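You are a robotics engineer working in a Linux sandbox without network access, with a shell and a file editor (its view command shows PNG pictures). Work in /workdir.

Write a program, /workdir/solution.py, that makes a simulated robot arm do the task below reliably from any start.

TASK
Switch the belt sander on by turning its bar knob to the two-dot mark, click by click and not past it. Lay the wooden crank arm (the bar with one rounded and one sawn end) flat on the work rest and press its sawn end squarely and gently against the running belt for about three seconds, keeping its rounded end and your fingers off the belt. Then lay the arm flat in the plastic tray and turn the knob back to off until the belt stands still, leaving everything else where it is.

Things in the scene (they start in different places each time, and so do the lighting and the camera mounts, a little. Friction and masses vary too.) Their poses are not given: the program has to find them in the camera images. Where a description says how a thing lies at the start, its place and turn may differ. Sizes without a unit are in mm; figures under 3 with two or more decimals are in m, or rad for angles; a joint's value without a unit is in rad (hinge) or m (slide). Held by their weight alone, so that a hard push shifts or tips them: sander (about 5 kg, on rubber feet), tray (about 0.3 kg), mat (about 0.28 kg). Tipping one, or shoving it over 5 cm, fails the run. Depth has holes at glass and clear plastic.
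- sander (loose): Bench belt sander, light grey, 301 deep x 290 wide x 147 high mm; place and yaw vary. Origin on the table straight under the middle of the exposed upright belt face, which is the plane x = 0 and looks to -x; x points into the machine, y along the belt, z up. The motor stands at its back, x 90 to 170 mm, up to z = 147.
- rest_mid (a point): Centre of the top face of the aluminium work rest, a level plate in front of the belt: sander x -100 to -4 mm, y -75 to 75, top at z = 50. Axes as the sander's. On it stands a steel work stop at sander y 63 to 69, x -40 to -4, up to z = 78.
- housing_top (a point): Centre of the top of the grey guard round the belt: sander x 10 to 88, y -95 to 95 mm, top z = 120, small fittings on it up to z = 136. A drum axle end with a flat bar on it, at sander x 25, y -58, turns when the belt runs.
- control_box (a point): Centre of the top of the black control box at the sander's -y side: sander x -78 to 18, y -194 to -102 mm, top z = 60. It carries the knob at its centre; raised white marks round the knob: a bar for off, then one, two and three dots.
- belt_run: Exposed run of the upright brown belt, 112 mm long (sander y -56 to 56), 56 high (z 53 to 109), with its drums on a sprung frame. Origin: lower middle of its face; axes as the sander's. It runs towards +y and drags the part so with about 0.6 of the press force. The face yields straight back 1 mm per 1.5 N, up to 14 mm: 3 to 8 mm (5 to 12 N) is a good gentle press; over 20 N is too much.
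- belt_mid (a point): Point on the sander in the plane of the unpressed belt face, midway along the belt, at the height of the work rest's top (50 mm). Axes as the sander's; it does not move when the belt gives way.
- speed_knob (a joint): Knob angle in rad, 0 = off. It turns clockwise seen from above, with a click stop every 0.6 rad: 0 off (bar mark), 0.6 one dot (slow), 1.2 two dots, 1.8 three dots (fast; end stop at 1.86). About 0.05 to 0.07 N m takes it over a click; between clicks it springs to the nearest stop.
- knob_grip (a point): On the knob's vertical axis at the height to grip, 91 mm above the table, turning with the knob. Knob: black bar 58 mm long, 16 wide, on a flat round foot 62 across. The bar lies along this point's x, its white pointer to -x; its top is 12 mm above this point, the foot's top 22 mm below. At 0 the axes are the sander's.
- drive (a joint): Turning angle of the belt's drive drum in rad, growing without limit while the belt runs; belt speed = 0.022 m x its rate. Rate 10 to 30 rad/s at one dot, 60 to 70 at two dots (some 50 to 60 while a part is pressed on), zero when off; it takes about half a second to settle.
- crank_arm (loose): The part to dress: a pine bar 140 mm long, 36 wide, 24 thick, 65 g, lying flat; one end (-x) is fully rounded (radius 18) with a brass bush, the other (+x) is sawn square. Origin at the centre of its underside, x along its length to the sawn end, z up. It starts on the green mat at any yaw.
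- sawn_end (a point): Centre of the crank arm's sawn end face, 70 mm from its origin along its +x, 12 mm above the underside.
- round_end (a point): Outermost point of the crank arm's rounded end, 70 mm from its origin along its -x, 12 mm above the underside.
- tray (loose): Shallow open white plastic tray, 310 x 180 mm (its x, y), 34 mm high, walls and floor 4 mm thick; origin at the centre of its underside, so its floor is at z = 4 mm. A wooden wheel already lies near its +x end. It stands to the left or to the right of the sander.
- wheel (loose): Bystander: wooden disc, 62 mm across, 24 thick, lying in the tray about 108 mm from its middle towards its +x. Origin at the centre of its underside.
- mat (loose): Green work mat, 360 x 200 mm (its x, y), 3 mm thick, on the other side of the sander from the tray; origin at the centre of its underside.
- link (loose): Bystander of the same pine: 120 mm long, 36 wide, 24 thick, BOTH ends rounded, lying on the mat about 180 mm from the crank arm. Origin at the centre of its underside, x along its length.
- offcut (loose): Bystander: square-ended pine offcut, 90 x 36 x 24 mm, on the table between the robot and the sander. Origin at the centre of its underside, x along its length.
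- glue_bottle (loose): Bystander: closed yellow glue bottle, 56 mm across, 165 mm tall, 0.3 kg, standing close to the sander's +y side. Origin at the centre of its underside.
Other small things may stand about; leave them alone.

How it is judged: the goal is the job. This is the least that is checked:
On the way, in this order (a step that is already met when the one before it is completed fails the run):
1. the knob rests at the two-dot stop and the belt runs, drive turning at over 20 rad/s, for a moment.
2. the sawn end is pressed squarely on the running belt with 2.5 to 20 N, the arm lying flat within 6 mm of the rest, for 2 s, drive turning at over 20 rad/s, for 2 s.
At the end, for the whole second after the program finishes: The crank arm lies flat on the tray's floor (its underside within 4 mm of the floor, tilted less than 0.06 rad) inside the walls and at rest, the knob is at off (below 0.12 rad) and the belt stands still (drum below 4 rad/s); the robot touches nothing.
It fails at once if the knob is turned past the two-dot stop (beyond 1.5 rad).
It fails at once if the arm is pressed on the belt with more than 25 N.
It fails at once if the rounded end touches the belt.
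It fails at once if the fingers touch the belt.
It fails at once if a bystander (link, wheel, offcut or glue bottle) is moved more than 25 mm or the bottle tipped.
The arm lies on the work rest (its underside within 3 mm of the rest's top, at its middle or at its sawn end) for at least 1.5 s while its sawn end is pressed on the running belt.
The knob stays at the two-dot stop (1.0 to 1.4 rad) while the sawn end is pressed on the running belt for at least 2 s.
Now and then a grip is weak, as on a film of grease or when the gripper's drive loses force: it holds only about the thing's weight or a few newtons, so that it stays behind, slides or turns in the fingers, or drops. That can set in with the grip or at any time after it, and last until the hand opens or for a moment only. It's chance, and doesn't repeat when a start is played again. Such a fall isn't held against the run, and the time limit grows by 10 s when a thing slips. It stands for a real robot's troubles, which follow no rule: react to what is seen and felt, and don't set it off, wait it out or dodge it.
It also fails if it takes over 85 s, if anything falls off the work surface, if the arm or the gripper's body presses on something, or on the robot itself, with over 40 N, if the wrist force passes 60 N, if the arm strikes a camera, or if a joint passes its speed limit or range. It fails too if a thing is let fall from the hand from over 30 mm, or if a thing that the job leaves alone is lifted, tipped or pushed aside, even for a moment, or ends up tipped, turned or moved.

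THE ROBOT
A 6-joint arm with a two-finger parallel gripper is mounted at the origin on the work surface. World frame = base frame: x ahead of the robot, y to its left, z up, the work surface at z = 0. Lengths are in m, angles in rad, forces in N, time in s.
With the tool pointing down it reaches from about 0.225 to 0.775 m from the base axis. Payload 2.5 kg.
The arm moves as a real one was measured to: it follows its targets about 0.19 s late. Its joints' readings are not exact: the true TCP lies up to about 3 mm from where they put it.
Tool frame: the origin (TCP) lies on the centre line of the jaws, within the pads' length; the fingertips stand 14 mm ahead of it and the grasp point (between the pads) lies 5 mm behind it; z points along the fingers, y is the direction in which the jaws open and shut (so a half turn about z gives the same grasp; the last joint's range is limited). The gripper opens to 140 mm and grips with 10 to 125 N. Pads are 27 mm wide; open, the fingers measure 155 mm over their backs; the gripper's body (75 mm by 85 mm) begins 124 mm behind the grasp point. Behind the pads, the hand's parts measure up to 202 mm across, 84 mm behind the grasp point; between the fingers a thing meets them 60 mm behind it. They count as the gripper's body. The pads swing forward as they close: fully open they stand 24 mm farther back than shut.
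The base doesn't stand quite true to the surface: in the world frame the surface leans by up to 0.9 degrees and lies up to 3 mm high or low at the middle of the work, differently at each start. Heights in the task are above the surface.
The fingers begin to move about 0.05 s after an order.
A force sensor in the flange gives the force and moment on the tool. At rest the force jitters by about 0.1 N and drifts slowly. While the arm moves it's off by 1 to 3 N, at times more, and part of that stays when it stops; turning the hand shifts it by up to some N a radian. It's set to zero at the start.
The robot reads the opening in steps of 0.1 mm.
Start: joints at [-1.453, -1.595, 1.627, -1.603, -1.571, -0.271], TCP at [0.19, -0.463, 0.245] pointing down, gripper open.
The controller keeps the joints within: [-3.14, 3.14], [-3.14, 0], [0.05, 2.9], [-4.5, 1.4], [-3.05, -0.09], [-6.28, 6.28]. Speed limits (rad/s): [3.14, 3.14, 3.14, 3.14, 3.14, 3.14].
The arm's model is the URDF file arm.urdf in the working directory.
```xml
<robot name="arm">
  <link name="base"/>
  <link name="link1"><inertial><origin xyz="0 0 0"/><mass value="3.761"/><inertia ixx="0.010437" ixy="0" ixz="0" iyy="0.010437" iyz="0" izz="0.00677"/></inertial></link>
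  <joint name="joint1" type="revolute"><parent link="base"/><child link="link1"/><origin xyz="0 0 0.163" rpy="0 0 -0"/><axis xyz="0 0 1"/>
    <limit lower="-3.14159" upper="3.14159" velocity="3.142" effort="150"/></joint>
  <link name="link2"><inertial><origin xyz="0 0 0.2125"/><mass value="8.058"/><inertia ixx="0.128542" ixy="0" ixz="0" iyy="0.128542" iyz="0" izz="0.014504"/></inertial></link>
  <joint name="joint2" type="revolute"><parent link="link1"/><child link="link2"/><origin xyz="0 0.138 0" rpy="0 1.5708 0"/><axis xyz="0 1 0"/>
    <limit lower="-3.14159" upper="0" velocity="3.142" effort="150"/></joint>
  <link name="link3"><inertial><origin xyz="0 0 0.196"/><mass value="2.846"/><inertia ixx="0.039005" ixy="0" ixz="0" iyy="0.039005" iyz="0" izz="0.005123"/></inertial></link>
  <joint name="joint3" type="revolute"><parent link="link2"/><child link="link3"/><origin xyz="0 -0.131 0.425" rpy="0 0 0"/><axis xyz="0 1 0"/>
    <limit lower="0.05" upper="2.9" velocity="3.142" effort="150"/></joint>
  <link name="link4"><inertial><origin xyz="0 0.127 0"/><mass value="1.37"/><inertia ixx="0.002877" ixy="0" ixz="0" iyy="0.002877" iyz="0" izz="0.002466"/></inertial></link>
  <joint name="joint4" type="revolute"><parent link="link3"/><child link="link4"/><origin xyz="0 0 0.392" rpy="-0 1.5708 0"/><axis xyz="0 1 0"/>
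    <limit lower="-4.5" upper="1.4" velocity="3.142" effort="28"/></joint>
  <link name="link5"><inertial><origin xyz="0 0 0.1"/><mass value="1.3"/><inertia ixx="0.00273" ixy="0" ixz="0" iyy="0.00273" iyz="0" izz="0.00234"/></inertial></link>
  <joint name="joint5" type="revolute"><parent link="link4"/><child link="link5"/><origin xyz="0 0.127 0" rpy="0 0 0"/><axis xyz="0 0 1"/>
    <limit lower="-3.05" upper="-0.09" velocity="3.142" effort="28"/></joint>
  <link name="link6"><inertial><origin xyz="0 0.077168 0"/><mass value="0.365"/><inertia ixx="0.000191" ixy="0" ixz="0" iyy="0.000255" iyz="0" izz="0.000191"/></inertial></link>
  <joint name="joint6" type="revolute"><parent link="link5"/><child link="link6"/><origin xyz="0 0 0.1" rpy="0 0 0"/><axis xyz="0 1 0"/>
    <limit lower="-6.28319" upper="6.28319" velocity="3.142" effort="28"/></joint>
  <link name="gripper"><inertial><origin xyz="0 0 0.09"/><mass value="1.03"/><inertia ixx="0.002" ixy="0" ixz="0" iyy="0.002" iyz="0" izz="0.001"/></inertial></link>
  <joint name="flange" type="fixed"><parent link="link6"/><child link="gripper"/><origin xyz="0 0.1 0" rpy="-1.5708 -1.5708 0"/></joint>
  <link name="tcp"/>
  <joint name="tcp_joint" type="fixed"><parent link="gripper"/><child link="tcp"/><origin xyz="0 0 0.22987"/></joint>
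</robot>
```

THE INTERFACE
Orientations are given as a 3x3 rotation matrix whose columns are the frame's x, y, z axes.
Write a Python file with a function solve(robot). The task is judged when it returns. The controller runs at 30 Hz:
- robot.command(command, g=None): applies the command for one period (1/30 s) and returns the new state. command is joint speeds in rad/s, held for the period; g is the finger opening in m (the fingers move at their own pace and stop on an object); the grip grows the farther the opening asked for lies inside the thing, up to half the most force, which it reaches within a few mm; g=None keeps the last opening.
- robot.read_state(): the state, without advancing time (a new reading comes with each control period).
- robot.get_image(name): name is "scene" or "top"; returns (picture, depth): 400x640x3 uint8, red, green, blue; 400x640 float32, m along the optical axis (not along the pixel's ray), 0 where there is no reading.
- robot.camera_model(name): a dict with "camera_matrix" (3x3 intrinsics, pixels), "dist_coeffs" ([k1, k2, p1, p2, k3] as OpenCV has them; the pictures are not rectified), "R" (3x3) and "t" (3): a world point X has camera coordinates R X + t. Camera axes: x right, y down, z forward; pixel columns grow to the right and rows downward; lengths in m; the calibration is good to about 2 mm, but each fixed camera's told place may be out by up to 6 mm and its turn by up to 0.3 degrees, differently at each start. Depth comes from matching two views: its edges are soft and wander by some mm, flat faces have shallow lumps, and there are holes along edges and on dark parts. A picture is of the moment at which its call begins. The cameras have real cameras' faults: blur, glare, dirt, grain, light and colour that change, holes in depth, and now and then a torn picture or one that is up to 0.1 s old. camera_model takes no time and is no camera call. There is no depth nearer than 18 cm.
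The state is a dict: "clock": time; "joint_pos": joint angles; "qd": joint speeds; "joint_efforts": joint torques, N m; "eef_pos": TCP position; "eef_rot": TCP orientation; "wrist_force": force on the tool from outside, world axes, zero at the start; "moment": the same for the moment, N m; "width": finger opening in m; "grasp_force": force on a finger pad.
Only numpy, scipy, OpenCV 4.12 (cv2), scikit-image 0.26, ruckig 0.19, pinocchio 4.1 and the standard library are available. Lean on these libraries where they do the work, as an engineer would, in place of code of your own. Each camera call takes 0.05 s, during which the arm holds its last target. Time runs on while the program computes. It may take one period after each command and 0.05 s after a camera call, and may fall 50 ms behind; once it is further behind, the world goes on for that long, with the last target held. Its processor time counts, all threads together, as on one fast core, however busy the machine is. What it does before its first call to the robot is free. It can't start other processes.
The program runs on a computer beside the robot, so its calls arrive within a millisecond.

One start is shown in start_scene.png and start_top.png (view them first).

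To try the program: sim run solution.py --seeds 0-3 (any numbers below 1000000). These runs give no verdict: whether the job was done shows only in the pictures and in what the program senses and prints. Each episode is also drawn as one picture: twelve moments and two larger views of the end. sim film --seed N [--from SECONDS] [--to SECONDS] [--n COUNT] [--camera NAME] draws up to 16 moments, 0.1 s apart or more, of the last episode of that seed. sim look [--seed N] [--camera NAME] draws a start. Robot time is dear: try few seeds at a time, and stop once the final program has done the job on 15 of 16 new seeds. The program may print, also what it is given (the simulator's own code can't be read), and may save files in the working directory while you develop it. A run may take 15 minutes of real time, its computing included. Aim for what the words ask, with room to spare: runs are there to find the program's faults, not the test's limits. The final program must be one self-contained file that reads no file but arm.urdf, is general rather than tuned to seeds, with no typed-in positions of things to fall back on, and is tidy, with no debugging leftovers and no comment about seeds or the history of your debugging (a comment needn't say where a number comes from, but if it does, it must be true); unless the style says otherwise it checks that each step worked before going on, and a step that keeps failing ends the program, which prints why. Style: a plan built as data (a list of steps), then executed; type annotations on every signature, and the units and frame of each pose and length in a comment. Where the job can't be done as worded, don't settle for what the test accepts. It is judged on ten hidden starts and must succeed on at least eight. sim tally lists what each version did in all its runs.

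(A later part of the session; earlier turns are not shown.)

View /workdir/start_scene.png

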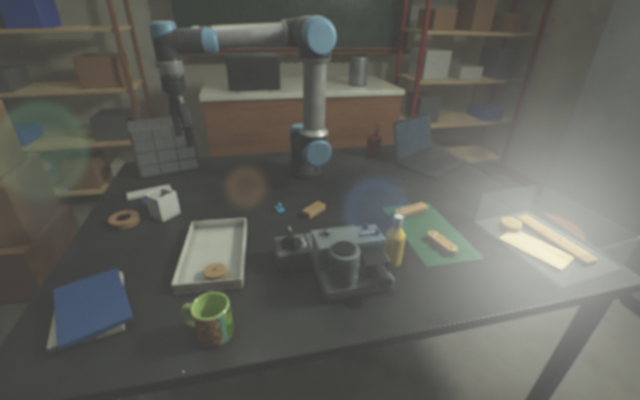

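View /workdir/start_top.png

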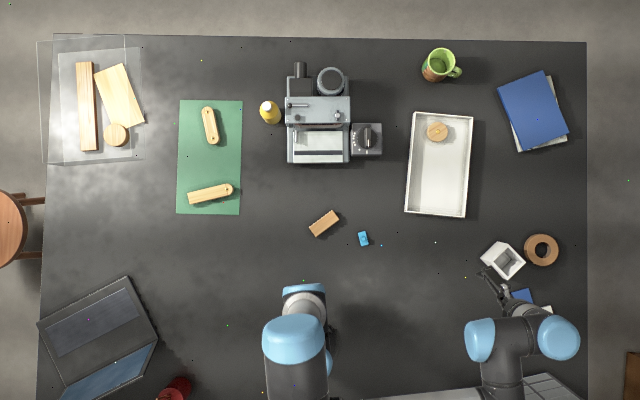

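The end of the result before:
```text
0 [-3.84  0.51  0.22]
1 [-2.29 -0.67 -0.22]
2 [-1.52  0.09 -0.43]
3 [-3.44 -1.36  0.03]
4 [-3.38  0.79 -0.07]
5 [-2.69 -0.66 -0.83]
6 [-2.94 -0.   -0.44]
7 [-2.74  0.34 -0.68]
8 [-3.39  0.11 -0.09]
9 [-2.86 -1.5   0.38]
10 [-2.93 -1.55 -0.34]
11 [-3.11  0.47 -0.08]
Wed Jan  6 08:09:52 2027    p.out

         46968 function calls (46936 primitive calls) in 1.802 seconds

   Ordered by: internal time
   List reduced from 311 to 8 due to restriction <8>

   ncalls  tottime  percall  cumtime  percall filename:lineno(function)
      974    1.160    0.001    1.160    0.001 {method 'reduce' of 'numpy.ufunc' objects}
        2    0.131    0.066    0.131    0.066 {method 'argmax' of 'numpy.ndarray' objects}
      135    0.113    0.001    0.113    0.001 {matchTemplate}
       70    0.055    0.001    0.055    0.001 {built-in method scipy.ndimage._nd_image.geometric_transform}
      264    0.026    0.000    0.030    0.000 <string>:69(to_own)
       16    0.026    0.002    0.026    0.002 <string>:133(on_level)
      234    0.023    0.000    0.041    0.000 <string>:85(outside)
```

```bash
cd /workdir; python3 - <<'E'
p='src/c_vision.py';s=open(p).read()
s=s.replace("""    scores = []
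    for yaw in yaws:""","""    best, best_yaw = np.zeros((2, MAP_SIZE[0] // 2, MAP_SIZE[1] // 2), np.float32)
    for yaw in yaws:""")
s=s.replace("""        scores.append(cv2.matchTemplate(coarse, template, cv2.TM_CCORR)
                      / np.sqrt(spread) / np.linalg.norm(template))
    best, best_yaw = np.max(scores, axis=0), yaws[np.argmax(scores, axis=0)]
""","""        score = (cv2.matchTemplate(coarse, template, cv2.TM_CCORR)
                 / np.sqrt(spread) / np.linalg.norm(template))
        best_yaw[score > best] = yaw
        np.maximum(best, score, out=best)
""")
open(p,'w').write(s)
E
cat > src/d_arm.py <<'E'
# ---------------------------------------------------------------- moving

class Arm:
    """Jerk-limited straight moves of the downward-pointing hand, in the table frame."""

    def __init__(self, robot: Any, model: pin.Model, table: pin.SE3) -> None:
        self.robot, self.model, self.data = robot, model, model.createData()
        self.tcp = model.getFrameId("tcp")
        self.table = table.copy()  # table frame in the world frame
        self.state = robot.read_state()
        self.joints = np.array(self.state["joint_pos"])  # the controller's targets (rad)
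        self.opening = float(self.state["width"])        # the opening asked for (m)
        self.planner, self.request = ruckig.Ruckig(4, PERIOD), ruckig.InputParameter(4)
        self.result = ruckig.OutputParameter(4)
        self.request.synchronization = ruckig.Synchronization.Phase
        self.target = np.zeros(4)  # the pose last asked for
        self.hold(self.pose)

    @property
    def pose(self) -> Array:
        """The measured pose, with its yaw in the same turn as the target's."""
        axis = self.table.rotation.T @ self.state["eef_rot"][:, 0]
        yaw = self.target[3] + wrap(np.arctan2(axis[1], axis[0]) - self.target[3])
        return np.r_[self.table.actInv(np.array(self.state["eef_pos"])), yaw]

    @property
    def force(self) -> Array:
        """Force on the tool (N, table axes)."""
        return self.table.rotation.T @ self.state["wrist_force"]

    @property
    def width(self) -> float:
        """The measured finger opening (m)."""
        return float(self.state["width"])

    @property
    def clock(self) -> float:
        """Time since the start (s)."""
        return float(self.state["clock"])

    def track(self, pose: Array) -> None:
        """Spend one period moving the joint targets to `pose`."""
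        down = pin.rpy.rpyToMatrix(np.pi, 0.0, float(pose[3]))
        goal = self.table * pin.SE3(down, np.array(pose[:3]))
        joints = self.joints.copy()
        for _ in range(3):
            jacobian = pin.computeFrameJacobian(self.model, self.data, joints, self.tcp)
            now = pin.updateFramePlacement(self.model, self.data, self.tcp)
            joints += np.linalg.solve(jacobian, pin.log6(now.actInv(goal)).vector)
        speeds = (joints - self.joints) / PERIOD
        speeds /= max(1.0, np.abs(speeds).max() / JOINT_SPEED)
        self.joints += speeds * PERIOD
        self.target = np.array(pose)
        self.state = self.robot.command(speeds, self.opening)

    def hold(self, pose: Array) -> None:
        """Drop the move under way and make the near-by `pose` the target at once."""
        self.target = np.array(pose)
        self.request.current_position = list(pose)
        self.request.current_velocity = self.request.current_acceleration = [0.0] * 4

    def move(self, pose: Any, speed: float = 0.5, spin: float = 2.0, blend: float = 0.0,
             until: Callable[[], bool] | None = None) -> bool:
        """Go to `pose` at up to `speed` (m/s) and `spin` (rad/s); True if `until` cut it short.

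        With `blend` (m) it returns that far before the end, for the next move to round the corner.
        """
        self.request.target_position = list(pose)
        self.request.max_velocity = [speed] * 3 + [spin]
        self.request.max_acceleration = [1.2] * 3 + [6.0]
        self.request.max_jerk = [8.0] * 3 + [40.0]
        while True:
            status = self.planner.update(self.request, self.result)
            self.result.pass_to_input(self.request)
            self.track(np.array(self.result.new_position))
            if until is not None and until():
                return True
            left = np.abs(self.target - pose) * [1, 1, 1, 0.1]
            if status != ruckig.Result.Working or left.max() < blend:
                return False

    def wait(self, seconds: float) -> Array:
        """Stand still; returns the mean force (N, table axes) over the later half of the time."""
        forces = []
        for _ in range(max(1, round(seconds / PERIOD))):
            self.track(self.target)
            forces.append(self.force)
        return np.mean(forces[len(forces) // 2:], axis=0)


E
cat > x1.py <<'E'
PERIOD=1/30;JOINT_SPEED=2.6
import pickle,time
class Log:
    def __init__(s,r): s.r=r;s.L=[];s.arm=None;s.tag=''
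    def __getattr__(s,n): return getattr(s.r,n)
    def command(s,c,g=None):
        st=s.r.command(c,g);a=s.arm
        if a: a.state=st;s.L.append((s.tag,np.r_[st['clock'],a.target,a.pose,a.force,st['moment'],g,st['width'],st['grasp_force']]))
        return st
def solve(robot):
    cv2.setNumThreads(1)
    model=pin.buildModelFromUrdf('arm.urdf')
    r=Log(robot);c=Camera(r,'top');v=c.look(7);print(r.read_state()['clock'])
    s=find_sander(v);print(r.read_state()['clock']);tr=find_tray(v);print(r.read_state()['clock']);name_bar(v,np.array([.458,.307,2.55]),.003);print(r.read_state()['clock'])
    a=r.arm=Arm(r,model,c.table);k=to_table(s,KNOB)
    try:
        a.opening=0.0
        r.tag='go';a.move([*k,.16,s[2]-np.pi/2],blend=.02);a.move([*k,.132,s[2]-np.pi/2],.2);f0=a.wait(.6)
        r.tag='touch';a.move([*k,.10,s[2]-np.pi/2],.01,until=lambda:a.force[2]-f0[2]>4)
        z=a.pose;a.hold(z);r.tag='stop';a.wait(.7)
        r.tag='up';a.move(z+[0,0,.01,0]);a.opening=.09;a.wait(1)
        r.tag='down';a.move(z+[0,0,-.026,0],.1)
        for yaw,w in ((s[2]-np.pi/2,.058),(s[2],.016)):
            r.tag='rot';a.move([*a.target[:3],yaw]);a.opening=w+.032;f0=a.wait(.8)
            r.tag='pinch'
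            while np.linalg.norm((a.force-f0)[:2])<2.5 and a.opening>w-.002:
                a.opening-=.001;a.wait(0)
            r.tag='pinched';a.opening=a.width;wd=a.width;f=a.wait(.3)-f0
            ax=np.array([-np.sin(yaw),np.cos(yaw)]);off=-np.sign(f[:2]@ax)*(wd-w)/2
            print('off',off,f,wd)
            a.opening=.09 if w>.03 else wd;r.tag='centre';a.move(a.target+np.r_[ax*off,0,0]);a.wait(.3)
        r.tag='grip';a.opening=.013;a.wait(.6);p=a.target.copy()
        for ang in (.6,1.2,.6,0):
            r.tag='turn';a.move(p-[0,0,0,ang],spin=.9);a.wait(.4)
            if ang==1.2: v2=c.look(7);pickle.dump(v2.frames,open('run_frames.pkl','wb'))
        r.tag='open';a.opening=.04;a.wait(.5);a.move(p+[0,0,.06,0])
    finally:
        pickle.dump(r.L,open('log.pkl','wb'))
E
cat src/[abcd]_*.py x1.py > dev.py; sim run dev.py --seeds 0
cat > pl.py <<'E'
import pickle,sys,numpy as np
np.set_printoptions(precision=2,suppress=True,linewidth=220)
L=pickle.load(open(sys.argv[1],'rb'));t0,t1,st=float(sys.argv[2]),float(sys.argv[3]),int(sys.argv[4])
for tag,x in L[::st]:
    if t0<=x[0]<=t1: print('%-8s %5.2f | %6.1f %6.1f %6.1f %6.3f | %6.1f %6.1f %6.1f %6.3f | %5.1f %5.1f %5.1f | %6.3f %6.3f %6.3f | %5.1f %5.1f %4.1f'%(tag[:8],x[0],*x[1:4]*1e3,x[4],*x[5:8]*1e3,x[8],*x[9:15],x[15]*1e3,x[16]*1e3,x[17]))
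E
python3 pl.py log.pkl 0 99 2
```

```text
seed 0: ran (23.06 s, 1.19 s of it while the program computed)
  peaks (forces smoothed over 0.04 s; joint_speed as a share of its limit): {'wrist_N': 16.85, 'joint_speed': 0.83}
  printed:
    1.0083
    1.1833
    1.3083
    1.475
    off -0.009701999999999999 [ 0.37705854  0.7142959  -0.72640737] 0.077404
    off 0.015975999999999997 [-3.1215414  -3.95217454 -2.27577583] 0.047951999999999995
seed 0 drawn, picture: /workdir/pics/film_13_0.png
1 run
go        1.51 |  189.5 -460.2  247.0 -1.182 |  189.4 -460.3  247.0 -1.182 |   0.2   0.1  -0.1 |  0.002 -0.005  0.004 |   0.0 140.0  0.0
go        1.57 |  190.7 -459.3  246.7 -1.184 |  193.3 -467.6  248.3 -1.178 |  -5.8   6.1  -2.2 |  0.846  0.717 -0.014 |   0.0 130.1  0.0
go        1.64 |  195.6 -455.8  245.7 -1.190 |  212.9 -500.0  255.0 -1.159 |  -5.9   4.4   0.3 |  0.765  0.909 -0.073 |   0.0 113.5  0.0
go        1.71 |  205.6 -448.7  243.5 -1.203 |  253.3 -550.7  267.3 -1.120 |   0.3  -3.7   1.9 | -0.425  0.102 -0.004 |   0.0  96.8  0.0
go        1.77 |  220.9 -437.7  240.1 -1.223 |  307.6 -591.2  274.3 -1.093 |  -9.9  -0.6  -1.4 |  0.195  1.268 -0.359 |   0.0  80.2  0.0
go        1.84 |  241.6 -422.8  235.6 -1.249 |  391.4 -620.9  280.3 -1.056 |  -7.0  -8.4  -4.1 | -0.278  1.189 -0.475 |   0.0  63.5  0.0
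go        1.91 |  267.6 -404.2  229.9 -1.283 |  499.5 -623.6  296.9 -1.004 |   5.8  -2.7  -7.4 |  1.054 -0.110  0.270 |   0.0  46.8  0.0
go        1.98 |  298.1 -382.2  223.2 -1.322 |  597.2 -610.9  326.2 -0.968 |   5.0  -2.4  -5.0 |  1.116 -0.015  0.402 |   0.0  30.2  0.0
go        2.04 |  331.1 -358.6  216.0 -1.364 |  664.0 -590.8  365.9 -0.937 |   9.5  -7.9 -18.1 |  1.321  0.599  0.235 |   0.0  13.5  0.0
go        2.11 |  364.4 -334.6  208.7 -1.407 |  705.9 -550.7  444.8 -0.852 |   5.7   1.7  -3.8 |  1.452  0.411  0.624 |   0.0   0.6  0.0
go        2.17 |  397.7 -310.7  201.4 -1.450 |  728.4 -514.1  531.3 -0.813 |   1.6   9.3   5.7 |  1.291  0.053  1.111 |   0.0   0.0  0.0
go        2.24 |  431.1 -286.8  194.1 -1.493 |  729.2 -507.7  581.9 -0.919 |   0.5   6.3   5.4 |  1.101  0.423  0.656 |   0.0  -0.0  0.0
go        2.31 |  464.3 -262.9  186.8 -1.536 |  721.8 -522.4  599.0 -1.084 |  -5.4  -5.7  -1.4 |  0.786  1.537 -0.979 |   0.0   0.0  0.0
go        2.38 |  496.2 -240.0  179.9 -1.577 |  733.1 -517.2  614.7 -1.150 |  -3.3 -11.7  -7.1 |  0.846  1.685 -1.020 |   0.0   0.0  0.0
go        2.44 |  524.4 -219.8  173.7 -1.613 |  762.7 -484.0  638.8 -1.135 |   1.3   5.1   0.3 |  1.193  0.741  0.521 |   0.0  -0.0  0.0
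go        2.51 |  547.3 -203.3  168.7 -1.643 |  789.1 -462.9  656.1 -1.079 |   3.9   5.3  -1.2 |  1.443  0.700  1.107 |   0.0  -0.0  0.0
go        2.58 |  564.9 -190.7  164.8 -1.666 |  792.3 -463.0  666.6 -0.982 |   9.9  -0.4 -10.2 |  1.819  1.424  0.966 |   0.0  -0.0  0.0
go        2.64 |  577.2 -181.9  162.1 -1.681 |  767.2 -467.9  693.5 -0.847 |   1.1  -8.3  -5.8 |  0.939  1.570 -0.579 |   0.0   0.0  0.0
go        2.71 |  584.2 -177.6  159.3 -1.687 |  735.7 -459.2  727.9 -0.649 |  -2.3  -0.7   1.1 |  0.665  0.937 -0.209 |   0.0   0.0  0.0
go        2.77 |  586.7 -176.4  154.2 -1.688 |  706.5 -449.9  746.7 -0.432 |  -0.5  -0.1  -7.1 |  1.441  1.730 -0.023 |   0.0  -0.0  0.0
go        2.84 |  587.0 -176.0  146.7 -1.689 |  684.6 -450.1  763.7 -0.310 |  -4.6   0.6  -1.0 |  1.130  1.383 -0.152 |   0.0  -0.0  0.0
go        2.91 |  587.0 -175.7  139.2 -1.691 |  673.6 -454.1  775.8 -0.248 |   2.8 -11.5  -9.8 |  1.473  1.928 -0.674 |   0.0   0.0  0.0
go        2.98 |  587.0 -175.3  133.9 -1.692 |  660.4 -442.2  796.6 -0.183 |  -0.0  -0.9   0.3 |  0.963  1.034  0.107 |   0.0  -0.0  0.0
go        3.04 |  587.0 -174.9  132.1 -1.693 |  645.8 -431.3  809.9 -0.072 |  -1.4  -0.3  -0.0 |  1.116  1.179  0.055 |   0.0  -0.0  0.0
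go        3.11 |  587.0 -174.8  132.0 -1.694 |  635.0 -427.8  816.4  0.009 |   0.1  -0.8  -2.5 |  1.196  1.297 -0.044 |   0.0  -0.0  0.0
go        3.17 |  587.0 -174.8  132.0 -1.694 |  626.7 -428.7  821.3  0.077 |  -0.9  -2.5  -3.0 |  1.237  1.300 -0.106 |   0.0  -0.0  0.0
go        3.24 |  587.0 -174.8  132.0 -1.694 |  620.2 -431.7  825.2  0.142 |  -0.4  -3.0  -2.3 |  1.218  1.301 -0.135 |   0.0  -0.0  0.0
go        3.31 |  587.0 -174.8  132.0 -1.694 |  614.9 -435.1  829.6  0.208 |   2.8  -5.9  -8.9 |  1.844  1.916 -0.099 |   0.0  -0.0  0.0
go        3.38 |  587.0 -174.8  132.0 -1.694 |  604.7 -432.4  854.2  0.397 |   3.9 -12.0  -9.4 |  1.845  1.887 -0.434 |   0.0   0.0  0.0
go        3.44 |  587.0 -174.8  132.0 -1.694 |  581.8 -408.8  899.2  1.110 |   5.1  -8.9  -3.2 |  1.559  1.578 -0.145 |   0.0   0.0  0.0
go        3.51 |  587.0 -174.8  132.0 -1.694 |  543.1 -366.9  951.3 -4.648 |   3.8  -4.3  -2.9 |  1.183  1.244 -0.059 |   0.0   0.0  0.0
go        3.58 |  587.0 -174.8  132.0 -1.694 |  497.5 -319.7  994.8 -4.560 |   1.0  -4.8  -0.6 |  0.989  1.030 -0.111 |   0.0  -0.0  0.0
go        3.64 |  587.0 -174.8  132.0 -1.694 |  457.0 -279.6 1021.7 -4.592 |  -2.0  -2.3  -4.9 |  1.010  1.154  0.010 |   0.0  -0.0  0.0
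go        3.71 |  587.0 -174.8  132.0 -1.694 |  429.3 -253.3 1038.2 -4.653 |  -3.8  -4.6  -0.1 |  0.789  0.626 -0.394 |   0.0  -0.0  0.0
touch     3.77 |  587.0 -174.8  131.7 -1.694 |  422.1 -239.8 1041.8 -4.730 |  -1.6  -3.0  -5.6 |  1.122  1.345 -0.042 |   0.0  -0.0  0.0
touch     3.84 |  587.0 -174.8  131.0 -1.694 |  426.8 -242.4 1044.7 -4.819 |   0.2  -3.6  -6.8 |  1.309  1.658 -0.015 |   0.0  -0.0  0.0
touch     3.91 |  587.0 -174.8  130.4 -1.694 |  434.1 -255.1 1054.3  1.376 |   3.2  -5.0  -6.3 |  1.261  1.737  0.103 |   0.0  -0.0  0.0
touch     3.98 |  587.0 -174.8  129.7 -1.694 |  434.5 -270.9 1063.1  1.283 |   3.6  -8.9   1.2 |  0.942  1.159 -0.114 |   0.0  -0.0  0.0
stop      4.04 |  434.5 -270.9 1063.1  1.283 |  429.6 -277.1 1058.4  1.191 |   0.1 -10.8   0.4 |  1.185  1.191 -0.584 |   0.0  -0.0  0.0
stop      4.11 |  434.5 -270.9 1063.1  1.283 |  424.3 -269.4 1045.3  1.130 |   0.7 -11.3  -0.1 |  1.197  1.280 -0.574 |   0.0  -0.0  0.0
stop      4.17 |  434.5 -270.9 1063.1  1.283 |  419.3 -258.1 1031.1  1.103 |  -3.0  -0.1  -2.4 |  0.788  1.373  0.452 |   0.0  -0.0  0.0
stop      4.24 |  434.5 -270.9 1063.1  1.283 |  419.7 -265.2 1016.4  1.098 |   0.2  -3.6  -3.9 |  1.108  1.665  0.274 |   0.0  -0.0  0.0
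stop      4.31 |  434.5 -270.9 1063.1  1.283 |  419.5 -285.0  997.7  1.090 |  -1.2  -9.2  -7.6 |  1.699  1.888 -0.523 |   0.0  -0.0  0.0
stop      4.38 |  434.5 -270.9 1063.1  1.283 |  421.0 -298.1  989.7  1.096 |  -1.5  -7.0  -9.7 |  1.886  2.135 -0.344 |   0.0  -0.0  0.0
stop      4.44 |  434.5 -270.9 1063.1  1.283 |  424.3 -301.6  995.4  1.116 |  -4.7 -11.2  -1.6 |  1.230  1.082 -1.091 |   0.0  -0.0  0.0
stop      4.51 |  434.5 -270.9 1063.1  1.283 |  436.1 -291.2  998.3  1.163 |   0.3  -7.1  -4.3 |  1.208  1.555 -0.220 |   0.0  -0.0  0.0
stop      4.58 |  434.5 -270.9 1063.1  1.283 |  444.7 -275.9  997.0  1.199 |   2.5  -9.9  -2.7 |  1.188  1.540 -0.377 |   0.0  -0.0  0.0
stop      4.64 |  434.5 -270.9 1063.1  1.283 |  445.1 -256.2  995.5  1.240 |   3.4  -3.2  -6.2 |  1.228  1.964  0.346 |   0.0  -0.0  0.0
up        4.71 |  434.5 -270.9 1063.2  1.283 |  437.8 -244.8 1001.6  1.285 |  -0.7  -7.6  -3.7 |  1.167  1.616 -0.324 |   0.0  -0.0  0.0
up        4.78 |  434.5 -270.9 1064.4  1.283 |  429.2 -234.0 1010.7  1.332 |  -0.8  -8.2  -4.6 |  1.258  1.723 -0.416 |   0.0  -0.0  0.0
up        4.84 |  434.5 -270.9 1067.9  1.283 |  421.5 -216.0 1021.0  1.419 |   0.9  -3.8  -3.1 |  0.898  1.570  0.149 |   0.0  -0.0  0.0
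up        4.91 |  434.5 -270.9 1071.4  1.283 |  411.7 -203.0 1021.8  1.483 |   0.2  -2.7  -1.3 |  0.722  1.300  0.113 |   0.0  -0.0  0.0
up        4.97 |  434.5 -270.9 1073.0  1.283 |  404.7 -201.7 1012.6  1.480 |   0.8  -3.4  -4.8 |  1.039  1.772  0.124 |   0.0  -0.0  0.0
up        5.04 |  434.5 -270.9 1073.1  1.283 |  398.6 -205.8 1006.5  1.448 |   0.5  -8.2  -5.4 |  1.284  1.815 -0.458 |   0.0  -0.0  0.0
up        5.11 |  434.5 -270.9 1073.1  1.283 |  393.6 -204.7 1005.2  1.412 |  -1.2  -6.3  -3.8 |  1.039  1.548 -0.297 |  90.0   2.4  0.0
up        5.17 |  434.5 -270.9 1073.1  1.283 |  392.5 -202.6 1000.6  1.364 |  -0.4  -7.7  -4.4 |  1.134  1.675 -0.280 |  90.0  18.2  0.0
up        5.24 |  434.5 -270.9 1073.1  1.283 |  392.9 -198.6  996.7  1.326 |   0.4  -6.7  -3.6 |  1.099  1.647 -0.209 |  90.0  34.8  0.0
up        5.31 |  434.5 -270.9 1073.1  1.283 |  393.6 -193.8  994.6  1.301 |   0.9  -5.7  -5.3 |  1.154  1.754 -0.073 |  90.0  51.5  0.0
up        5.38 |  434.5 -270.9 1073.1  1.283 |  393.8 -191.0  994.4  1.282 |   0.2  -4.9  -4.2 |  1.135  1.692 -0.063 |  90.0  68.2  0.0
up        5.44 |  434.5 -270.9 1073.1  1.283 |  393.8 -190.1  994.5  1.264 |  -0.2  -5.9  -3.9 |  1.149  1.677 -0.144 |  90.0  84.8  0.0
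up        5.51 |  434.5 -270.9 1073.1  1.283 |  393.7 -189.9  993.5  1.245 |   0.1  -5.0  -3.6 |  1.082  1.645 -0.005 |  90.0  90.0  0.0
up        5.58 |  434.5 -270.9 1073.1  1.283 |  393.5 -190.9  990.5  1.234 |  -0.1  -6.3  -3.8 |  1.179  1.666 -0.254 |  90.0  90.0  0.0
up        5.64 |  434.5 -270.9 1073.1  1.283 |  393.6 -189.8  987.2  1.228 |  -0.3  -5.6  -4.4 |  1.193  1.699 -0.142 |  90.0  90.0  0.0
up        5.71 |  434.5 -270.9 1073.1  1.283 |  393.7 -188.1  984.8  1.219 |   0.5  -6.3  -3.9 |  1.195  1.686 -0.147 |  90.0  90.0  0.0
up        5.78 |  434.5 -270.9 1073.1  1.283 |  393.0 -189.2  984.0  1.208 |  -0.2  -3.7  -6.4 |  1.316  1.926  0.073 |  90.0  90.0  0.0
up        5.84 |  434.5 -270.9 1073.1  1.283 |  391.7 -197.7  986.7  1.189 |   1.1  -4.5  -6.1 |  1.267  1.813  0.051 |  90.0  90.0  0.0
up        5.91 |  434.5 -270.9 1073.1  1.283 |  388.4 -216.4  991.4  1.165 |   2.4  -0.6  -0.2 |  0.774  1.282  0.580 |  90.0  90.0  0.0
up        5.97 |  434.5 -270.9 1073.1  1.283 |  379.6 -247.9  990.8  1.134 |   2.1  -7.4  -2.1 |  1.205  1.490 -0.188 |  90.0  90.0  0.0
up        6.04 |  434.5 -270.9 1073.1  1.283 |  364.4 -278.1  988.1  1.090 |   1.9  -6.5  -3.5 |  1.352  1.590 -0.186 |  90.0  90.0  0.0
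down      6.11 |  434.5 -270.9 1072.7  1.283 |  344.8 -304.3  987.0  1.053 |   0.1  -7.5  -4.0 |  1.471  1.522 -0.441 |  90.0  90.0  0.0
down      6.17 |  434.5 -270.9 1070.0  1.283 |  326.9 -321.8  987.1  1.026 |  -2.2  -8.1  -3.1 |  1.524  1.439 -0.583 |  90.0  90.0  0.0
down      6.24 |  434.5 -270.9 1064.3  1.283 |  314.6 -330.8  987.5  1.005 |  -1.9  -6.3  -4.1 |  1.474  1.397 -0.370 |  90.0  90.0  0.0
down      6.31 |  434.5 -270.9 1057.6  1.283 |  307.1 -335.5  986.9  0.983 |  -1.4  -6.1  -4.0 |  1.465  1.350 -0.265 |  90.0  90.0  0.0
down      6.38 |  434.5 -270.9 1051.0  1.283 |  302.7 -338.2  985.0  0.964 |  -0.3  -6.0  -4.3 |  1.498  1.355 -0.296 |  90.0  90.0  0.0
down      6.44 |  434.5 -270.9 1044.4  1.283 |  301.2 -339.0  982.6  0.947 |  -0.6  -5.4  -4.3 |  1.497  1.376 -0.188 |  90.0  90.0  0.0
down      6.51 |  434.5 -270.9 1039.2  1.283 |  300.9 -339.0  980.3  0.933 |  -1.1  -5.7  -4.1 |  1.510  1.371 -0.177 |  90.0  90.0  0.0
down      6.58 |  434.5 -270.9 1037.3  1.283 |  301.0 -339.1  978.2  0.923 |  -0.3  -5.1  -3.3 |  1.420  1.316 -0.081 |  90.0  90.0  0.0
down      6.64 |  434.5 -270.9 1037.1  1.283 |  300.4 -339.9  975.0  0.912 |  -0.0  -5.4  -3.7 |  1.499  1.359 -0.136 |  90.0  90.0  0.0
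rot       6.71 |  434.5 -270.9 1037.1  1.281 |  299.5 -340.9  972.1  0.905 |  -0.1  -5.4  -4.2 |  1.547  1.389 -0.190 |  90.0  90.0  0.0
rot       6.78 |  434.5 -270.9 1037.1  1.267 |  299.0 -341.5  970.0  0.900 |  -0.5  -5.5  -4.1 |  1.514  1.390 -0.139 |  90.0  90.0  0.0
rot       6.84 |  434.5 -270.9 1037.1  1.230 |  298.4 -342.1  968.0  0.896 |  -0.3  -5.4  -4.1 |  1.510  1.386 -0.152 |  90.0  90.0  0.0
rot       6.91 |  434.5 -270.9 1037.1  1.167 |  297.9 -342.6  966.3  0.894 |  -0.6  -5.0  -3.6 |  1.510  1.364 -0.154 |  90.0  90.0  0.0
rot       6.97 |  434.5 -270.9 1037.1  1.077 |  297.4 -343.0  964.9  0.893 |  -0.3  -5.2  -4.0 |  1.546  1.394 -0.143 |  90.0  90.0  0.0
rot       7.04 |  434.5 -270.9 1037.1  0.962 |  296.7 -343.6  964.4  0.893 |  -0.3  -5.4  -4.2 |  1.534  1.378 -0.172 |  90.0  90.0  0.0
rot       7.11 |  434.5 -270.9 1037.1  0.833 |  296.0 -344.3  963.5  0.892 |  -0.4  -4.8  -3.4 |  1.473  1.331 -0.130 |  90.0  90.0  0.0
rot       7.17 |  434.5 -270.9 1037.1  0.699 |  294.9 -345.2  961.3  0.890 |  -0.7  -5.1  -3.9 |  1.506  1.367 -0.203 |  90.0  90.0  0.0
rot       7.24 |  434.5 -270.9 1037.1  0.566 |  294.2 -345.8  959.2  0.888 |   0.1  -5.1  -4.8 |  1.547  1.408 -0.164 |  90.0  90.0  0.0
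rot       7.31 |  434.5 -270.9 1037.1  0.433 |  293.8 -346.2  957.3  0.886 |   0.1  -5.4  -4.3 |  1.532  1.383 -0.147 |  90.0  90.0  0.0
rot       7.38 |  434.5 -270.9 1037.1  0.299 |  293.4 -346.6  955.4  0.885 |   0.1  -5.3  -4.1 |  1.532  1.380 -0.156 |  90.0  90.0  0.0
rot       7.44 |  434.5 -270.9 1037.1  0.166 |  293.1 -346.9  953.7  0.883 |  -0.4  -5.2  -4.5 |  1.530  1.390 -0.138 |  90.0  90.0  0.0
rot       7.51 |  434.5 -270.9 1037.1  0.033 |  292.7 -347.2  952.0  0.882 |  -0.5  -5.1  -4.1 |  1.523  1.368 -0.173 |  90.0  90.0  0.0
rot       7.58 |  434.5 -270.9 1037.1 -0.101 |  292.6 -347.3  950.4  0.881 |  -0.2  -5.1  -4.3 |  1.517  1.381 -0.169 |  90.0  90.0  0.0
rot       7.64 |  434.5 -270.9 1037.1 -0.234 |  292.7 -347.3  948.7  0.880 |  -0.3  -5.3  -4.2 |  1.528  1.385 -0.162 |  90.0  90.0  0.0
rot       7.71 |  434.5 -270.9 1037.1 -0.367 |  292.8 -347.3  947.0  0.878 |  -0.5  -5.0  -4.1 |  1.512  1.380 -0.145 |  90.0  90.0  0.0
rot       7.78 |  434.5 -270.9 1037.1 -0.501 |  292.6 -347.5  945.2  0.877 |  -0.4  -5.1  -4.2 |  1.538  1.401 -0.166 |  90.0  90.0  0.0
rot       7.84 |  434.5 -270.9 1037.1 -0.634 |  292.6 -347.6  943.6  0.876 |   0.0  -5.2  -3.8 |  1.517  1.386 -0.127 |  90.0  90.0  0.0
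rot       7.91 |  434.5 -270.9 1037.1 -0.767 |  292.4 -347.7  941.8  0.874 |  -0.3  -4.9  -3.7 |  1.512  1.383 -0.139 |  90.0  90.0  0.0
rot       7.97 |  434.5 -270.9 1037.1 -0.901 |  292.4 -347.8  939.8  0.873 |  -0.7  -5.6  -4.1 |  1.509  1.384 -0.135 |  90.0  90.0  0.0
rot       8.04 |  434.5 -270.9 1037.1 -1.034 |  292.5 -347.8  937.9  0.871 |  -0.6  -5.2  -4.3 |  1.537  1.396 -0.178 |  90.0  90.0  0.0
rot       8.11 |  434.5 -270.9 1037.1 -1.167 |  292.8 -347.6  936.8  0.870 |  -0.1  -5.2  -3.5 |  1.475  1.343 -0.124 |  90.0  90.0  0.0
rot       8.18 |  434.5 -270.9 1037.1 -1.300 |  293.2 -347.4  935.4  0.869 |  -0.4  -5.0  -3.7 |  1.487  1.355 -0.125 |  90.0  90.0  0.0
rot       8.24 |  434.5 -270.9 1037.1 -1.425 |  293.6 -347.1  933.7  0.867 |  -0.8  -5.5  -3.6 |  1.504  1.374 -0.188 |  90.0  90.0  0.0
rot       8.31 |  434.5 -270.9 1037.1 -1.530 |  293.9 -347.0  932.1  0.865 |  -0.9  -5.6  -3.7 |  1.510  1.375 -0.174 |  90.0  90.0  0.0
rot       8.38 |  434.5 -270.9 1037.1 -1.608 |  293.9 -347.1  930.5  0.864 |  -0.8  -5.9  -4.2 |  1.512  1.376 -0.191 |  90.0  90.0  0.0
rot       8.44 |  434.5 -270.9 1037.1 -1.660 |  293.7 -347.2  929.1  0.862 |  -1.0  -5.6  -4.0 |  1.527  1.394 -0.199 |  90.0  90.0  0.0
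rot       8.51 |  434.5 -270.9 1037.1 -1.686 |  293.9 -347.2  927.6  0.860 |  -0.1  -4.5  -4.1 |  1.504  1.388 -0.109 |  90.0  90.0  0.0
rot       8.57 |  434.5 -270.9 1037.1 -1.694 |  293.9 -347.3  926.2  0.858 |  -0.3  -5.3  -4.3 |  1.512  1.385 -0.123 |  90.0  90.0  0.0
< truncated lines 119-201 >
... 363.1 -267.6  819.3  0.564 |  -2.6  -6.7   4.0 |  0.939  1.247 -0.045 |  13.0  38.0  0.0
grip     14.18 |  426.8 -253.9 1037.1 -0.123 |  360.9 -269.1  814.9  0.596 |  -3.0  -6.6   1.1 |  1.163  1.562 -0.091 |  13.0  21.5  0.0
grip     14.24 |  426.8 -253.9 1037.1 -0.123 |  355.2 -274.4  813.7  0.649 |  -3.1  -7.9  -0.2 |  1.192  1.598 -0.184 |  13.0  13.2  0.0
grip     14.31 |  426.8 -253.9 1037.1 -0.123 |  347.5 -281.9  816.7  0.705 |  -3.5  -7.4   0.3 |  1.204  1.574 -0.238 |  13.0  13.0  0.0
grip     14.38 |  426.8 -253.9 1037.1 -0.123 |  339.1 -290.2  823.1  0.741 |  -3.3  -9.6   0.2 |  1.172  1.538 -0.306 |  13.0  13.0  0.0
grip     14.44 |  426.8 -253.9 1037.1 -0.123 |  331.1 -298.1  832.0  0.761 |  -3.5  -8.3  -1.6 |  1.167  1.539 -0.343 |  13.0  13.0  0.0
grip     14.51 |  426.8 -253.9 1037.1 -0.123 |  324.1 -305.0  842.5  0.772 |  -3.6  -8.8   0.9 |  1.135  1.541 -0.382 |  13.0  13.0  0.0
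grip     14.57 |  426.8 -253.9 1037.1 -0.123 |  318.4 -310.6  854.1  0.777 |  -3.6  -9.3   0.3 |  1.112  1.519 -0.379 |  13.0  13.0  0.0
turn     14.64 |  426.8 -253.9 1037.1 -0.123 |  314.3 -314.5  866.3  0.780 |  -3.8  -9.5  -0.1 |  1.083  1.520 -0.397 |  13.0  13.0  0.0
turn     14.71 |  426.8 -253.9 1037.1 -0.130 |  312.0 -316.7  878.3  0.780 |  -4.2  -9.2   0.8 |  1.067  1.508 -0.406 |  13.0  13.0  0.0
turn     14.78 |  426.8 -253.9 1037.1 -0.154 |  311.4 -317.2  889.7  0.779 |  -3.6  -9.4   2.0 |  1.025  1.511 -0.376 |  13.0  13.0  0.0
turn     14.84 |  426.8 -253.9 1037.1 -0.200 |  312.6 -315.9  900.2  0.779 |  -4.6  -8.6   0.5 |  0.988  1.498 -0.383 |  13.0  13.0  0.0
turn     14.91 |  426.8 -253.9 1037.1 -0.258 |  315.3 -313.0  909.3  0.777 |  -4.7  -9.9   0.9 |  0.950  1.520 -0.391 |  13.0  13.0  0.0
turn     14.97 |  426.8 -253.9 1037.1 -0.318 |  319.3 -309.0  916.4  0.776 |  -4.0  -8.2   2.3 |  0.894  1.493 -0.326 |  13.0  13.0  0.0
turn     15.04 |  426.8 -253.9 1037.1 -0.378 |  323.5 -304.7  920.8  0.774 |  -3.8  -8.2   2.9 |  0.842  1.515 -0.194 |  13.0  13.0  0.0
turn     15.11 |  426.8 -253.9 1037.1 -0.438 |  326.4 -301.8  921.8  0.771 |  -3.6  -8.0   3.5 |  0.837  1.540 -0.286 |  13.0  13.0  0.0
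turn     15.18 |  426.8 -253.9 1037.1 -0.498 |  328.5 -299.7  920.5  0.769 |  -3.4  -8.2   3.1 |  0.896  1.629 -0.323 |  13.0  13.0  0.0
turn     15.24 |  426.8 -253.9 1037.1 -0.558 |  330.8 -297.4  919.1  0.768 |  -2.8  -8.0   2.4 |  0.881  1.639 -0.331 |  13.0  13.0  0.0
turn     15.31 |  426.8 -253.9 1037.1 -0.618 |  333.4 -294.8  918.1  0.767 |  -3.7  -8.5   2.5 |  0.873  1.626 -0.315 |  13.0  13.0  0.0
turn     15.38 |  426.8 -253.9 1037.1 -0.671 |  336.3 -291.9  917.4  0.766 |  -2.9  -9.0   3.0 |  0.870  1.637 -0.318 |  13.0  13.0  0.0
turn     15.44 |  426.8 -253.9 1037.1 -0.707 |  339.3 -288.9  916.9  0.765 |  -3.4  -8.8   3.3 |  0.864  1.623 -0.359 |  13.0  13.0  0.0
turn     15.51 |  426.8 -253.9 1037.1 -0.721 |  343.1 -285.1  916.8  0.765 |  -3.4  -8.9   3.1 |  0.850  1.600 -0.346 |  13.0  13.0  0.0
turn     15.57 |  426.8 -253.9 1037.1 -0.723 |  348.1 -280.1  916.6  0.765 |  -3.5  -9.5   3.8 |  0.844  1.561 -0.375 |  13.0  13.0  0.0
turn     15.64 |  426.8 -253.9 1037.1 -0.723 |  353.8 -274.3  916.5  0.759 |  -1.2  -7.9   3.3 |  0.819  1.567 -0.102 |  13.0  13.0  0.0
turn     15.71 |  426.8 -253.9 1037.1 -0.723 |  357.9 -270.0  917.0  0.751 |  -1.8  -7.6   3.0 |  0.912  1.739 -0.167 |  13.0  13.0  0.0
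turn     15.78 |  426.8 -253.9 1037.1 -0.723 |  359.8 -267.4  919.9  0.729 |  -3.0  -7.2   4.3 |  0.716  1.392 -0.206 |  13.0  13.0  0.0
turn     15.84 |  426.8 -253.9 1037.1 -0.723 |  361.3 -266.2  917.9  0.731 |  -2.3  -7.2   2.7 |  0.876  1.692 -0.168 |  13.0  13.0  0.0
turn     15.91 |  426.8 -253.9 1037.1 -0.723 |  361.3 -266.4  919.0  0.706 |  -2.1  -6.7   3.1 |  0.824  1.587 -0.150 |  13.0  13.0  0.0
turn     15.97 |  426.8 -253.9 1037.1 -0.723 |  359.8 -267.4  921.4  0.673 |  -4.3  -8.4   4.1 |  0.775  1.439 -0.508 |  13.0  13.0  0.0
turn     16.04 |  426.8 -253.9 1037.1 -0.723 |  362.4 -265.1  920.8  0.700 |  -3.8 -10.1   3.8 |  0.869  1.543 -0.534 |  13.0  13.0  0.0
turn     16.11 |  426.8 -253.9 1037.1 -0.730 |  369.0 -258.8  919.2  0.733 |  -3.7  -9.1   4.2 |  0.837  1.530 -0.430 |  13.0  13.0  0.0
turn     16.18 |  426.8 -253.9 1037.1 -0.754 |  377.9 -250.1  917.1  0.753 |  -3.6  -8.8   3.8 |  0.825  1.529 -0.331 |  13.0  13.0  0.0
turn     16.24 |  426.8 -253.9 1037.1 -0.800 |  387.5 -240.4  913.9  0.764 |  -2.6  -9.0   3.1 |  0.812  1.518 -0.277 |  13.0  13.0  0.0
turn     16.31 |  426.8 -253.9 1037.1 -0.858 |  397.2 -230.7  909.5  0.770 |  -3.2  -9.2   3.7 |  0.832  1.519 -0.260 |  13.0  13.0  0.0
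turn     16.38 |  426.8 -253.9 1037.1 -0.918 |  406.5 -221.4  903.6  0.772 |  -3.4  -9.1   3.2 |  0.834  1.519 -0.236 |  13.0  13.0  0.0
turn     16.44 |  426.8 -253.9 1037.1 -0.978 |  414.9 -213.0  896.2  0.773 |  -4.0  -9.2   3.1 |  0.846  1.521 -0.231 |  13.0  13.0  0.0
turn     16.51 |  426.8 -253.9 1037.1 -1.038 |  422.4 -205.6  887.7  0.775 |  -2.7  -7.6   3.5 |  0.853  1.534 -0.225 |  13.0  13.0  0.0
turn     16.57 |  426.8 -253.9 1037.1 -1.098 |  428.7 -199.3  878.1  0.775 |  -3.4  -8.5   2.7 |  0.878  1.534 -0.212 |  13.0  13.0  0.0
turn     16.64 |  426.8 -253.9 1037.1 -1.158 |  433.8 -194.3  867.7  0.776 |  -2.8  -7.9   2.9 |  0.905  1.554 -0.219 |  13.0  13.0  0.0
turn     16.71 |  426.8 -253.9 1037.1 -1.218 |  437.6 -190.6  856.8  0.777 |  -3.1  -7.3   2.4 |  0.919  1.557 -0.200 |  13.0  13.0  0.0
turn     16.77 |  426.8 -253.9 1037.1 -1.271 |  440.1 -188.2  845.7  0.778 |  -3.5  -8.0   2.5 |  0.931  1.566 -0.213 |  13.0  13.0  0.0
turn     16.84 |  426.8 -253.9 1037.1 -1.307 |  441.1 -187.3  834.6  0.778 |  -2.2  -8.0   2.1 |  0.928  1.550 -0.207 |  13.0  13.0  0.0
turn     16.91 |  426.8 -253.9 1037.1 -1.321 |  440.8 -187.7  823.7  0.779 |  -2.4  -8.4   1.4 |  0.965  1.568 -0.209 |  13.0  13.0  0.0
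turn     16.98 |  426.8 -253.9 1037.1 -1.323 |  439.2 -189.5  813.4  0.779 |  -3.4  -8.1   1.6 |  0.993  1.577 -0.221 |  13.0  13.0  0.0
turn     17.04 |  426.8 -253.9 1037.1 -1.323 |  436.3 -192.5  803.7  0.780 |  -2.9  -8.8   2.1 |  1.005  1.557 -0.213 |  13.0  13.0  0.0
turn     17.11 |  426.8 -253.9 1037.1 -1.323 |  432.2 -196.7  795.0  0.780 |  -3.0  -7.8   2.5 |  1.020  1.569 -0.219 |  13.0  13.0  0.0
turn     17.18 |  426.8 -253.9 1037.1 -1.323 |  426.9 -202.1  787.3  0.781 |  -3.0  -7.9   1.2 |  1.052  1.571 -0.222 |  13.0  13.0  0.0
turn     17.24 |  426.8 -253.9 1037.1 -1.323 |  420.6 -208.6  780.8  0.781 |  -2.9  -8.7   0.6 |  1.070  1.585 -0.236 |  13.0  13.0  0.0
turn     17.31 |  426.8 -253.9 1037.1 -1.323 |  413.3 -216.0  775.7  0.781 |  -4.1  -8.2   0.1 |  1.085  1.562 -0.237 |  13.0  13.0  0.0
turn     17.38 |  426.8 -253.9 1037.1 -1.323 |  405.2 -224.4  772.0  0.781 |  -3.2  -8.5  -0.9 |  1.106  1.565 -0.245 |  13.0  13.0  0.0
turn     17.86 |  426.8 -253.9 1037.1 -1.323 |  390.0 -239.2  787.5  0.741 |  -3.5  -7.9  -0.5 |  1.173  1.437 -0.297 |  13.0  13.0  0.0
turn     17.93 |  426.8 -253.9 1037.1 -1.316 |  390.0 -239.2  789.7  0.736 |  -4.3  -8.9  -2.2 |  1.391  1.638 -0.443 |  13.0  13.0  0.0
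turn     17.99 |  426.8 -253.9 1037.1 -1.292 |  390.7 -238.4  794.5  0.727 |  -2.9  -7.3   2.6 |  0.896  1.163 -0.132 |  13.0  13.0  0.0
turn     18.06 |  426.8 -253.9 1037.1 -1.246 |  390.8 -238.2  791.1  0.733 |  -2.8  -7.3   2.2 |  0.952  1.232 -0.098 |  13.0  13.0  0.0
turn     18.12 |  426.8 -253.9 1037.1 -1.188 |  389.0 -239.7  782.8  0.753 |  -3.4  -9.9  -2.3 |  1.428  1.721 -0.468 |  13.0  13.0  0.0
turn     18.19 |  426.8 -253.9 1037.1 -1.128 |  386.1 -240.2  779.3  0.777 |  -5.0 -10.2  -1.7 |  1.264  1.612 -0.411 |  13.0  13.0  0.0
turn     18.26 |  426.8 -253.9 1037.1 -1.068 |  383.4 -242.3  780.0  0.780 |  -3.9 -10.0  -0.0 |  1.160  1.457 -0.492 |  13.0  13.0  0.0
turn     18.32 |  426.8 -253.9 1037.1 -1.008 |  381.9 -243.9  779.2  0.784 |  -1.7  -7.2   1.1 |  1.033  1.470 -0.060 |  13.0  13.0  0.0
turn     18.39 |  426.8 -253.9 1037.1 -0.948 |  377.0 -250.5  775.6  0.787 |  -2.3  -7.6  -0.2 |  1.185  1.611 -0.166 |  13.0  13.0  0.0
turn     18.46 |  426.8 -253.9 1037.1 -0.888 |  369.8 -258.6  775.6  0.790 |  -2.9  -8.3  -1.0 |  1.184  1.593 -0.210 |  13.0  13.0  0.0
turn     18.52 |  426.8 -253.9 1037.1 -0.828 |  361.2 -267.6  778.9  0.793 |  -3.1  -8.5  -1.0 |  1.189  1.556 -0.250 |  13.0  13.0  0.0
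turn     18.59 |  426.8 -253.9 1037.1 -0.775 |  352.0 -277.0  784.9  0.795 |  -4.1  -7.9  -0.5 |  1.187  1.562 -0.290 |  13.0  13.0  0.0
turn     18.66 |  426.8 -253.9 1037.1 -0.739 |  342.9 -286.3  793.2  0.795 |  -2.9  -8.2  -2.6 |  1.216  1.641 -0.258 |  13.0  13.0  0.0
turn     18.73 |  426.8 -253.9 1037.1 -0.725 |  334.9 -294.4  802.6  0.791 |  -4.9  -9.9   0.1 |  1.155  1.377 -0.602 |  13.0  13.0  0.0
turn     18.79 |  426.8 -253.9 1037.1 -0.723 |  329.8 -299.6  811.1  0.771 |  -4.5  -9.8   0.4 |  1.195  1.393 -0.553 |  13.0  13.0  0.0
turn     18.86 |  426.8 -253.9 1037.1 -0.723 |  327.3 -302.1  819.0  0.737 |  -4.0  -8.1  -0.8 |  1.223  1.420 -0.401 |  13.0  13.0  0.0
turn     18.93 |  426.8 -253.9 1037.1 -0.723 |  325.7 -303.6  826.5  0.697 |  -3.2  -8.4  -0.8 |  1.273  1.397 -0.287 |  13.0  13.0  0.0
turn     18.99 |  426.8 -253.9 1037.1 -0.723 |  323.9 -305.5  833.6  0.655 |  -3.6  -8.6  -1.2 |  1.319  1.350 -0.233 |  13.0  13.0  0.0
turn     19.06 |  426.8 -253.9 1037.1 -0.723 |  321.3 -308.3  839.9  0.615 |  -3.8  -8.0  -0.5 |  1.371  1.278 -0.197 |  13.0  13.0  0.0
turn     19.12 |  426.8 -253.9 1037.1 -0.723 |  317.8 -312.1  845.0  0.580 |  -4.7  -9.7  -1.9 |  1.683  1.391 -0.364 |  13.0  13.0  0.0
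turn     19.19 |  426.8 -253.9 1037.1 -0.723 |  313.9 -314.5  853.7  0.550 |  -4.4  -6.6   0.5 |  1.353  1.127 -0.119 |  13.0  13.0  0.0
turn     19.26 |  426.8 -253.9 1037.1 -0.723 |  308.0 -319.8  859.2  0.524 |  -5.0  -7.2  -0.6 |  1.476  1.097 -0.183 |  13.0  13.0  0.0
turn     19.32 |  426.8 -253.9 1037.1 -0.716 |  301.6 -326.2  862.2  0.504 |  -4.1  -7.7  -1.0 |  1.558  1.077 -0.226 |  13.0  13.0  0.0
turn     19.39 |  426.8 -253.9 1037.1 -0.692 |  295.3 -332.7  864.2  0.490 |  -4.3  -7.2  -0.9 |  1.578  1.028 -0.218 |  13.0  13.0  0.0
turn     19.46 |  426.8 -253.9 1037.1 -0.646 |  289.4 -338.8  865.6  0.483 |  -4.8  -6.7  -0.5 |  1.604  1.012 -0.205 |  13.0  13.0  0.0
turn     19.52 |  426.8 -253.9 1037.1 -0.588 |  283.8 -344.6  866.6  0.482 |  -4.4  -7.5  -0.5 |  1.604  0.985 -0.221 |  13.0  13.0  0.0
turn     19.59 |  426.8 -253.9 1037.1 -0.528 |  278.5 -350.0  867.0  0.488 |  -4.4  -6.3  -0.8 |  1.615  0.977 -0.215 |  13.0  13.0  0.0
turn     19.66 |  426.8 -253.9 1037.1 -0.468 |  273.4 -355.1  866.9  0.499 |  -5.0  -6.1  -0.4 |  1.610  0.976 -0.213 |  13.0  13.0  0.0
turn     19.73 |  426.8 -253.9 1037.1 -0.408 |  268.7 -359.9  866.2  0.516 |  -5.0  -6.7  -0.1 |  1.577  0.978 -0.200 |  13.0  13.0  0.0
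turn     19.79 |  426.8 -253.9 1037.1 -0.348 |  264.2 -364.4  864.8  0.538 |  -5.0  -6.7  -0.4 |  1.555  0.993 -0.223 |  13.0  13.0  0.0
turn     19.86 |  426.8 -253.9 1037.1 -0.288 |  260.2 -368.4  862.9  0.564 |  -6.1  -8.6   0.3 |  1.438  0.983 -0.440 |  13.0  13.0  0.0
turn     19.93 |  426.8 -253.9 1037.1 -0.228 |  258.6 -370.0  861.2  0.579 |  -5.9  -8.5   0.9 |  1.427  1.013 -0.469 |  13.0  13.0  0.0
turn     19.99 |  426.8 -253.9 1037.1 -0.175 |  259.6 -369.0  860.8  0.577 |  -5.1  -7.9   0.5 |  1.482  1.020 -0.373 |  13.0  13.0  0.0
turn     20.06 |  426.8 -253.9 1037.1 -0.139 |  262.0 -366.6  861.4  0.562 |  -5.1  -7.8  -0.7 |  1.527  1.021 -0.329 |  13.0  13.0  0.0
turn     20.12 |  426.8 -253.9 1037.1 -0.125 |  265.5 -363.2  862.3  0.543 |  -5.2  -8.1   0.1 |  1.539  0.991 -0.298 |  13.0  13.0  0.0
turn     20.19 |  426.8 -253.9 1037.1 -0.123 |  269.6 -359.0  863.1  0.522 |  -5.1  -7.6   0.4 |  1.556  0.986 -0.276 |  13.0  13.0  0.0
turn     20.26 |  426.8 -253.9 1037.1 -0.123 |  274.3 -354.2  863.4  0.505 |  -4.8  -7.6   0.0 |  1.587  0.978 -0.258 |  13.0  13.0  0.0
turn     20.32 |  426.8 -253.9 1037.1 -0.123 |  279.5 -349.1  863.0  0.492 |  -4.6  -7.3  -0.6 |  1.582  0.981 -0.267 |  13.0  13.0  0.0
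turn     20.39 |  426.8 -253.9 1037.1 -0.123 |  284.7 -343.8  861.9  0.484 |  -4.0  -6.3   0.2 |  1.589  0.982 -0.128 |  13.0  13.0  0.0
turn     20.46 |  426.8 -253.9 1037.1 -0.123 |  288.0 -340.5  859.7  0.483 |  -4.5  -6.7  -2.1 |  1.783  1.120 -0.138 |  13.0  13.0  0.0
turn     20.52 |  426.8 -253.9 1037.1 -0.123 |  288.0 -340.5  857.7  0.483 |  -4.4  -7.6  -1.8 |  1.781  1.119 -0.193 |  13.0  13.0  0.0
turn     20.59 |  426.8 -253.9 1037.1 -0.123 |  285.9 -342.8  857.4  0.484 |  -3.6  -6.9  -1.8 |  1.731  1.073 -0.171 |  13.0  13.0  0.0
open     20.66 |  426.8 -253.9 1037.1 -0.123 |  282.4 -346.4  858.1  0.486 |  -3.9  -7.1  -1.5 |  1.671  1.024 -0.160 |  40.0  13.0  0.0
open     20.73 |  426.8 -253.9 1037.1 -0.123 |  278.1 -350.7  858.8  0.493 |  -4.7  -6.8  -1.5 |  1.626  0.992 -0.191 |  40.0  22.9  0.0
open     20.79 |  426.8 -253.9 1037.1 -0.123 |  273.5 -355.4  859.0  0.504 |  -4.6  -7.3  -0.3 |  1.592  0.988 -0.190 |  40.0  38.5  0.0
open     20.86 |  426.8 -253.9 1037.1 -0.123 |  269.0 -360.0  858.6  0.521 |  -4.3  -7.3  -0.1 |  1.572  0.991 -0.200 |  40.0  40.0  0.0
open     20.93 |  426.8 -253.9 1037.1 -0.123 |  264.6 -364.4  857.4  0.543 |  -5.2  -7.2  -1.0 |  1.567  1.007 -0.209 |  40.0  40.0  0.0
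open     20.99 |  426.8 -253.9 1037.1 -0.123 |  260.5 -368.5  855.5  0.570 |  -4.6  -7.7   0.1 |  1.526  1.000 -0.222 |  40.0  40.0  0.0
open     21.06 |  426.8 -253.9 1037.1 -0.123 |  257.0 -372.0  852.9  0.601 |  -6.0  -8.7   0.6 |  1.417  1.030 -0.445 |  40.0  40.0  0.0
open     21.12 |  426.8 -253.9 1037.1 -0.123 |  255.5 -373.5  851.1  0.619 |  -5.9  -8.2   0.5 |  1.422  1.082 -0.485 |  40.0  40.0  0.0
open     21.19 |  426.8 -253.9 1037.5 -0.123 |  256.4 -372.6  850.9  0.616 |  -5.2  -8.1   0.6 |  1.463  1.059 -0.376 |  40.0  40.0  0.0
open     21.26 |  426.8 -253.9 1040.3 -0.123 |  258.7 -370.3  852.0  0.599 |  -4.7  -7.9   0.0 |  1.489  1.050 -0.321 |  40.0  40.0  0.0
open     21.32 |  426.8 -253.9 1047.5 -0.123 |  261.8 -367.2  853.5  0.576 |  -5.1  -8.0  -0.2 |  1.507  1.034 -0.305 |  40.0  40.0  0.0
open     21.39 |  426.8 -253.9 1058.7 -0.123 |  265.7 -363.3  855.0  0.551 |  -5.5  -7.3  -0.4 |  1.533  1.014 -0.292 |  40.0  40.0  0.0
open     21.46 |  426.8 -253.9 1071.4 -0.123 |  270.1 -358.9  856.0  0.528 |  -5.5  -7.3  -0.4 |  1.562  0.994 -0.272 |  40.0  40.0  0.0
open     21.52 |  426.8 -253.9 1083.4 -0.123 |  275.0 -353.9  856.4  0.509 |  -5.9  -6.8  -0.2 |  1.565  0.979 -0.269 |  40.0  40.0  0.0
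open     21.59 |  426.8 -253.9 1092.1 -0.123 |  280.3 -348.6  856.0  0.495 |  -5.1  -7.1  -0.5 |  1.583  0.983 -0.251 |  40.0  40.0  0.0
open     21.66 |  426.8 -253.9 1096.2 -0.123 |  285.7 -343.1  854.8  0.487 |  -5.1  -6.6  -0.8 |  1.600  0.989 -0.243 |  40.0  40.0  0.0
open     21.73 |  426.8 -253.9 1097.1 -0.123 |  291.2 -337.4  853.0  0.484 |  -4.7  -7.3   0.3 |  1.593  0.992 -0.244 |  40.0  40.0  0.0
```

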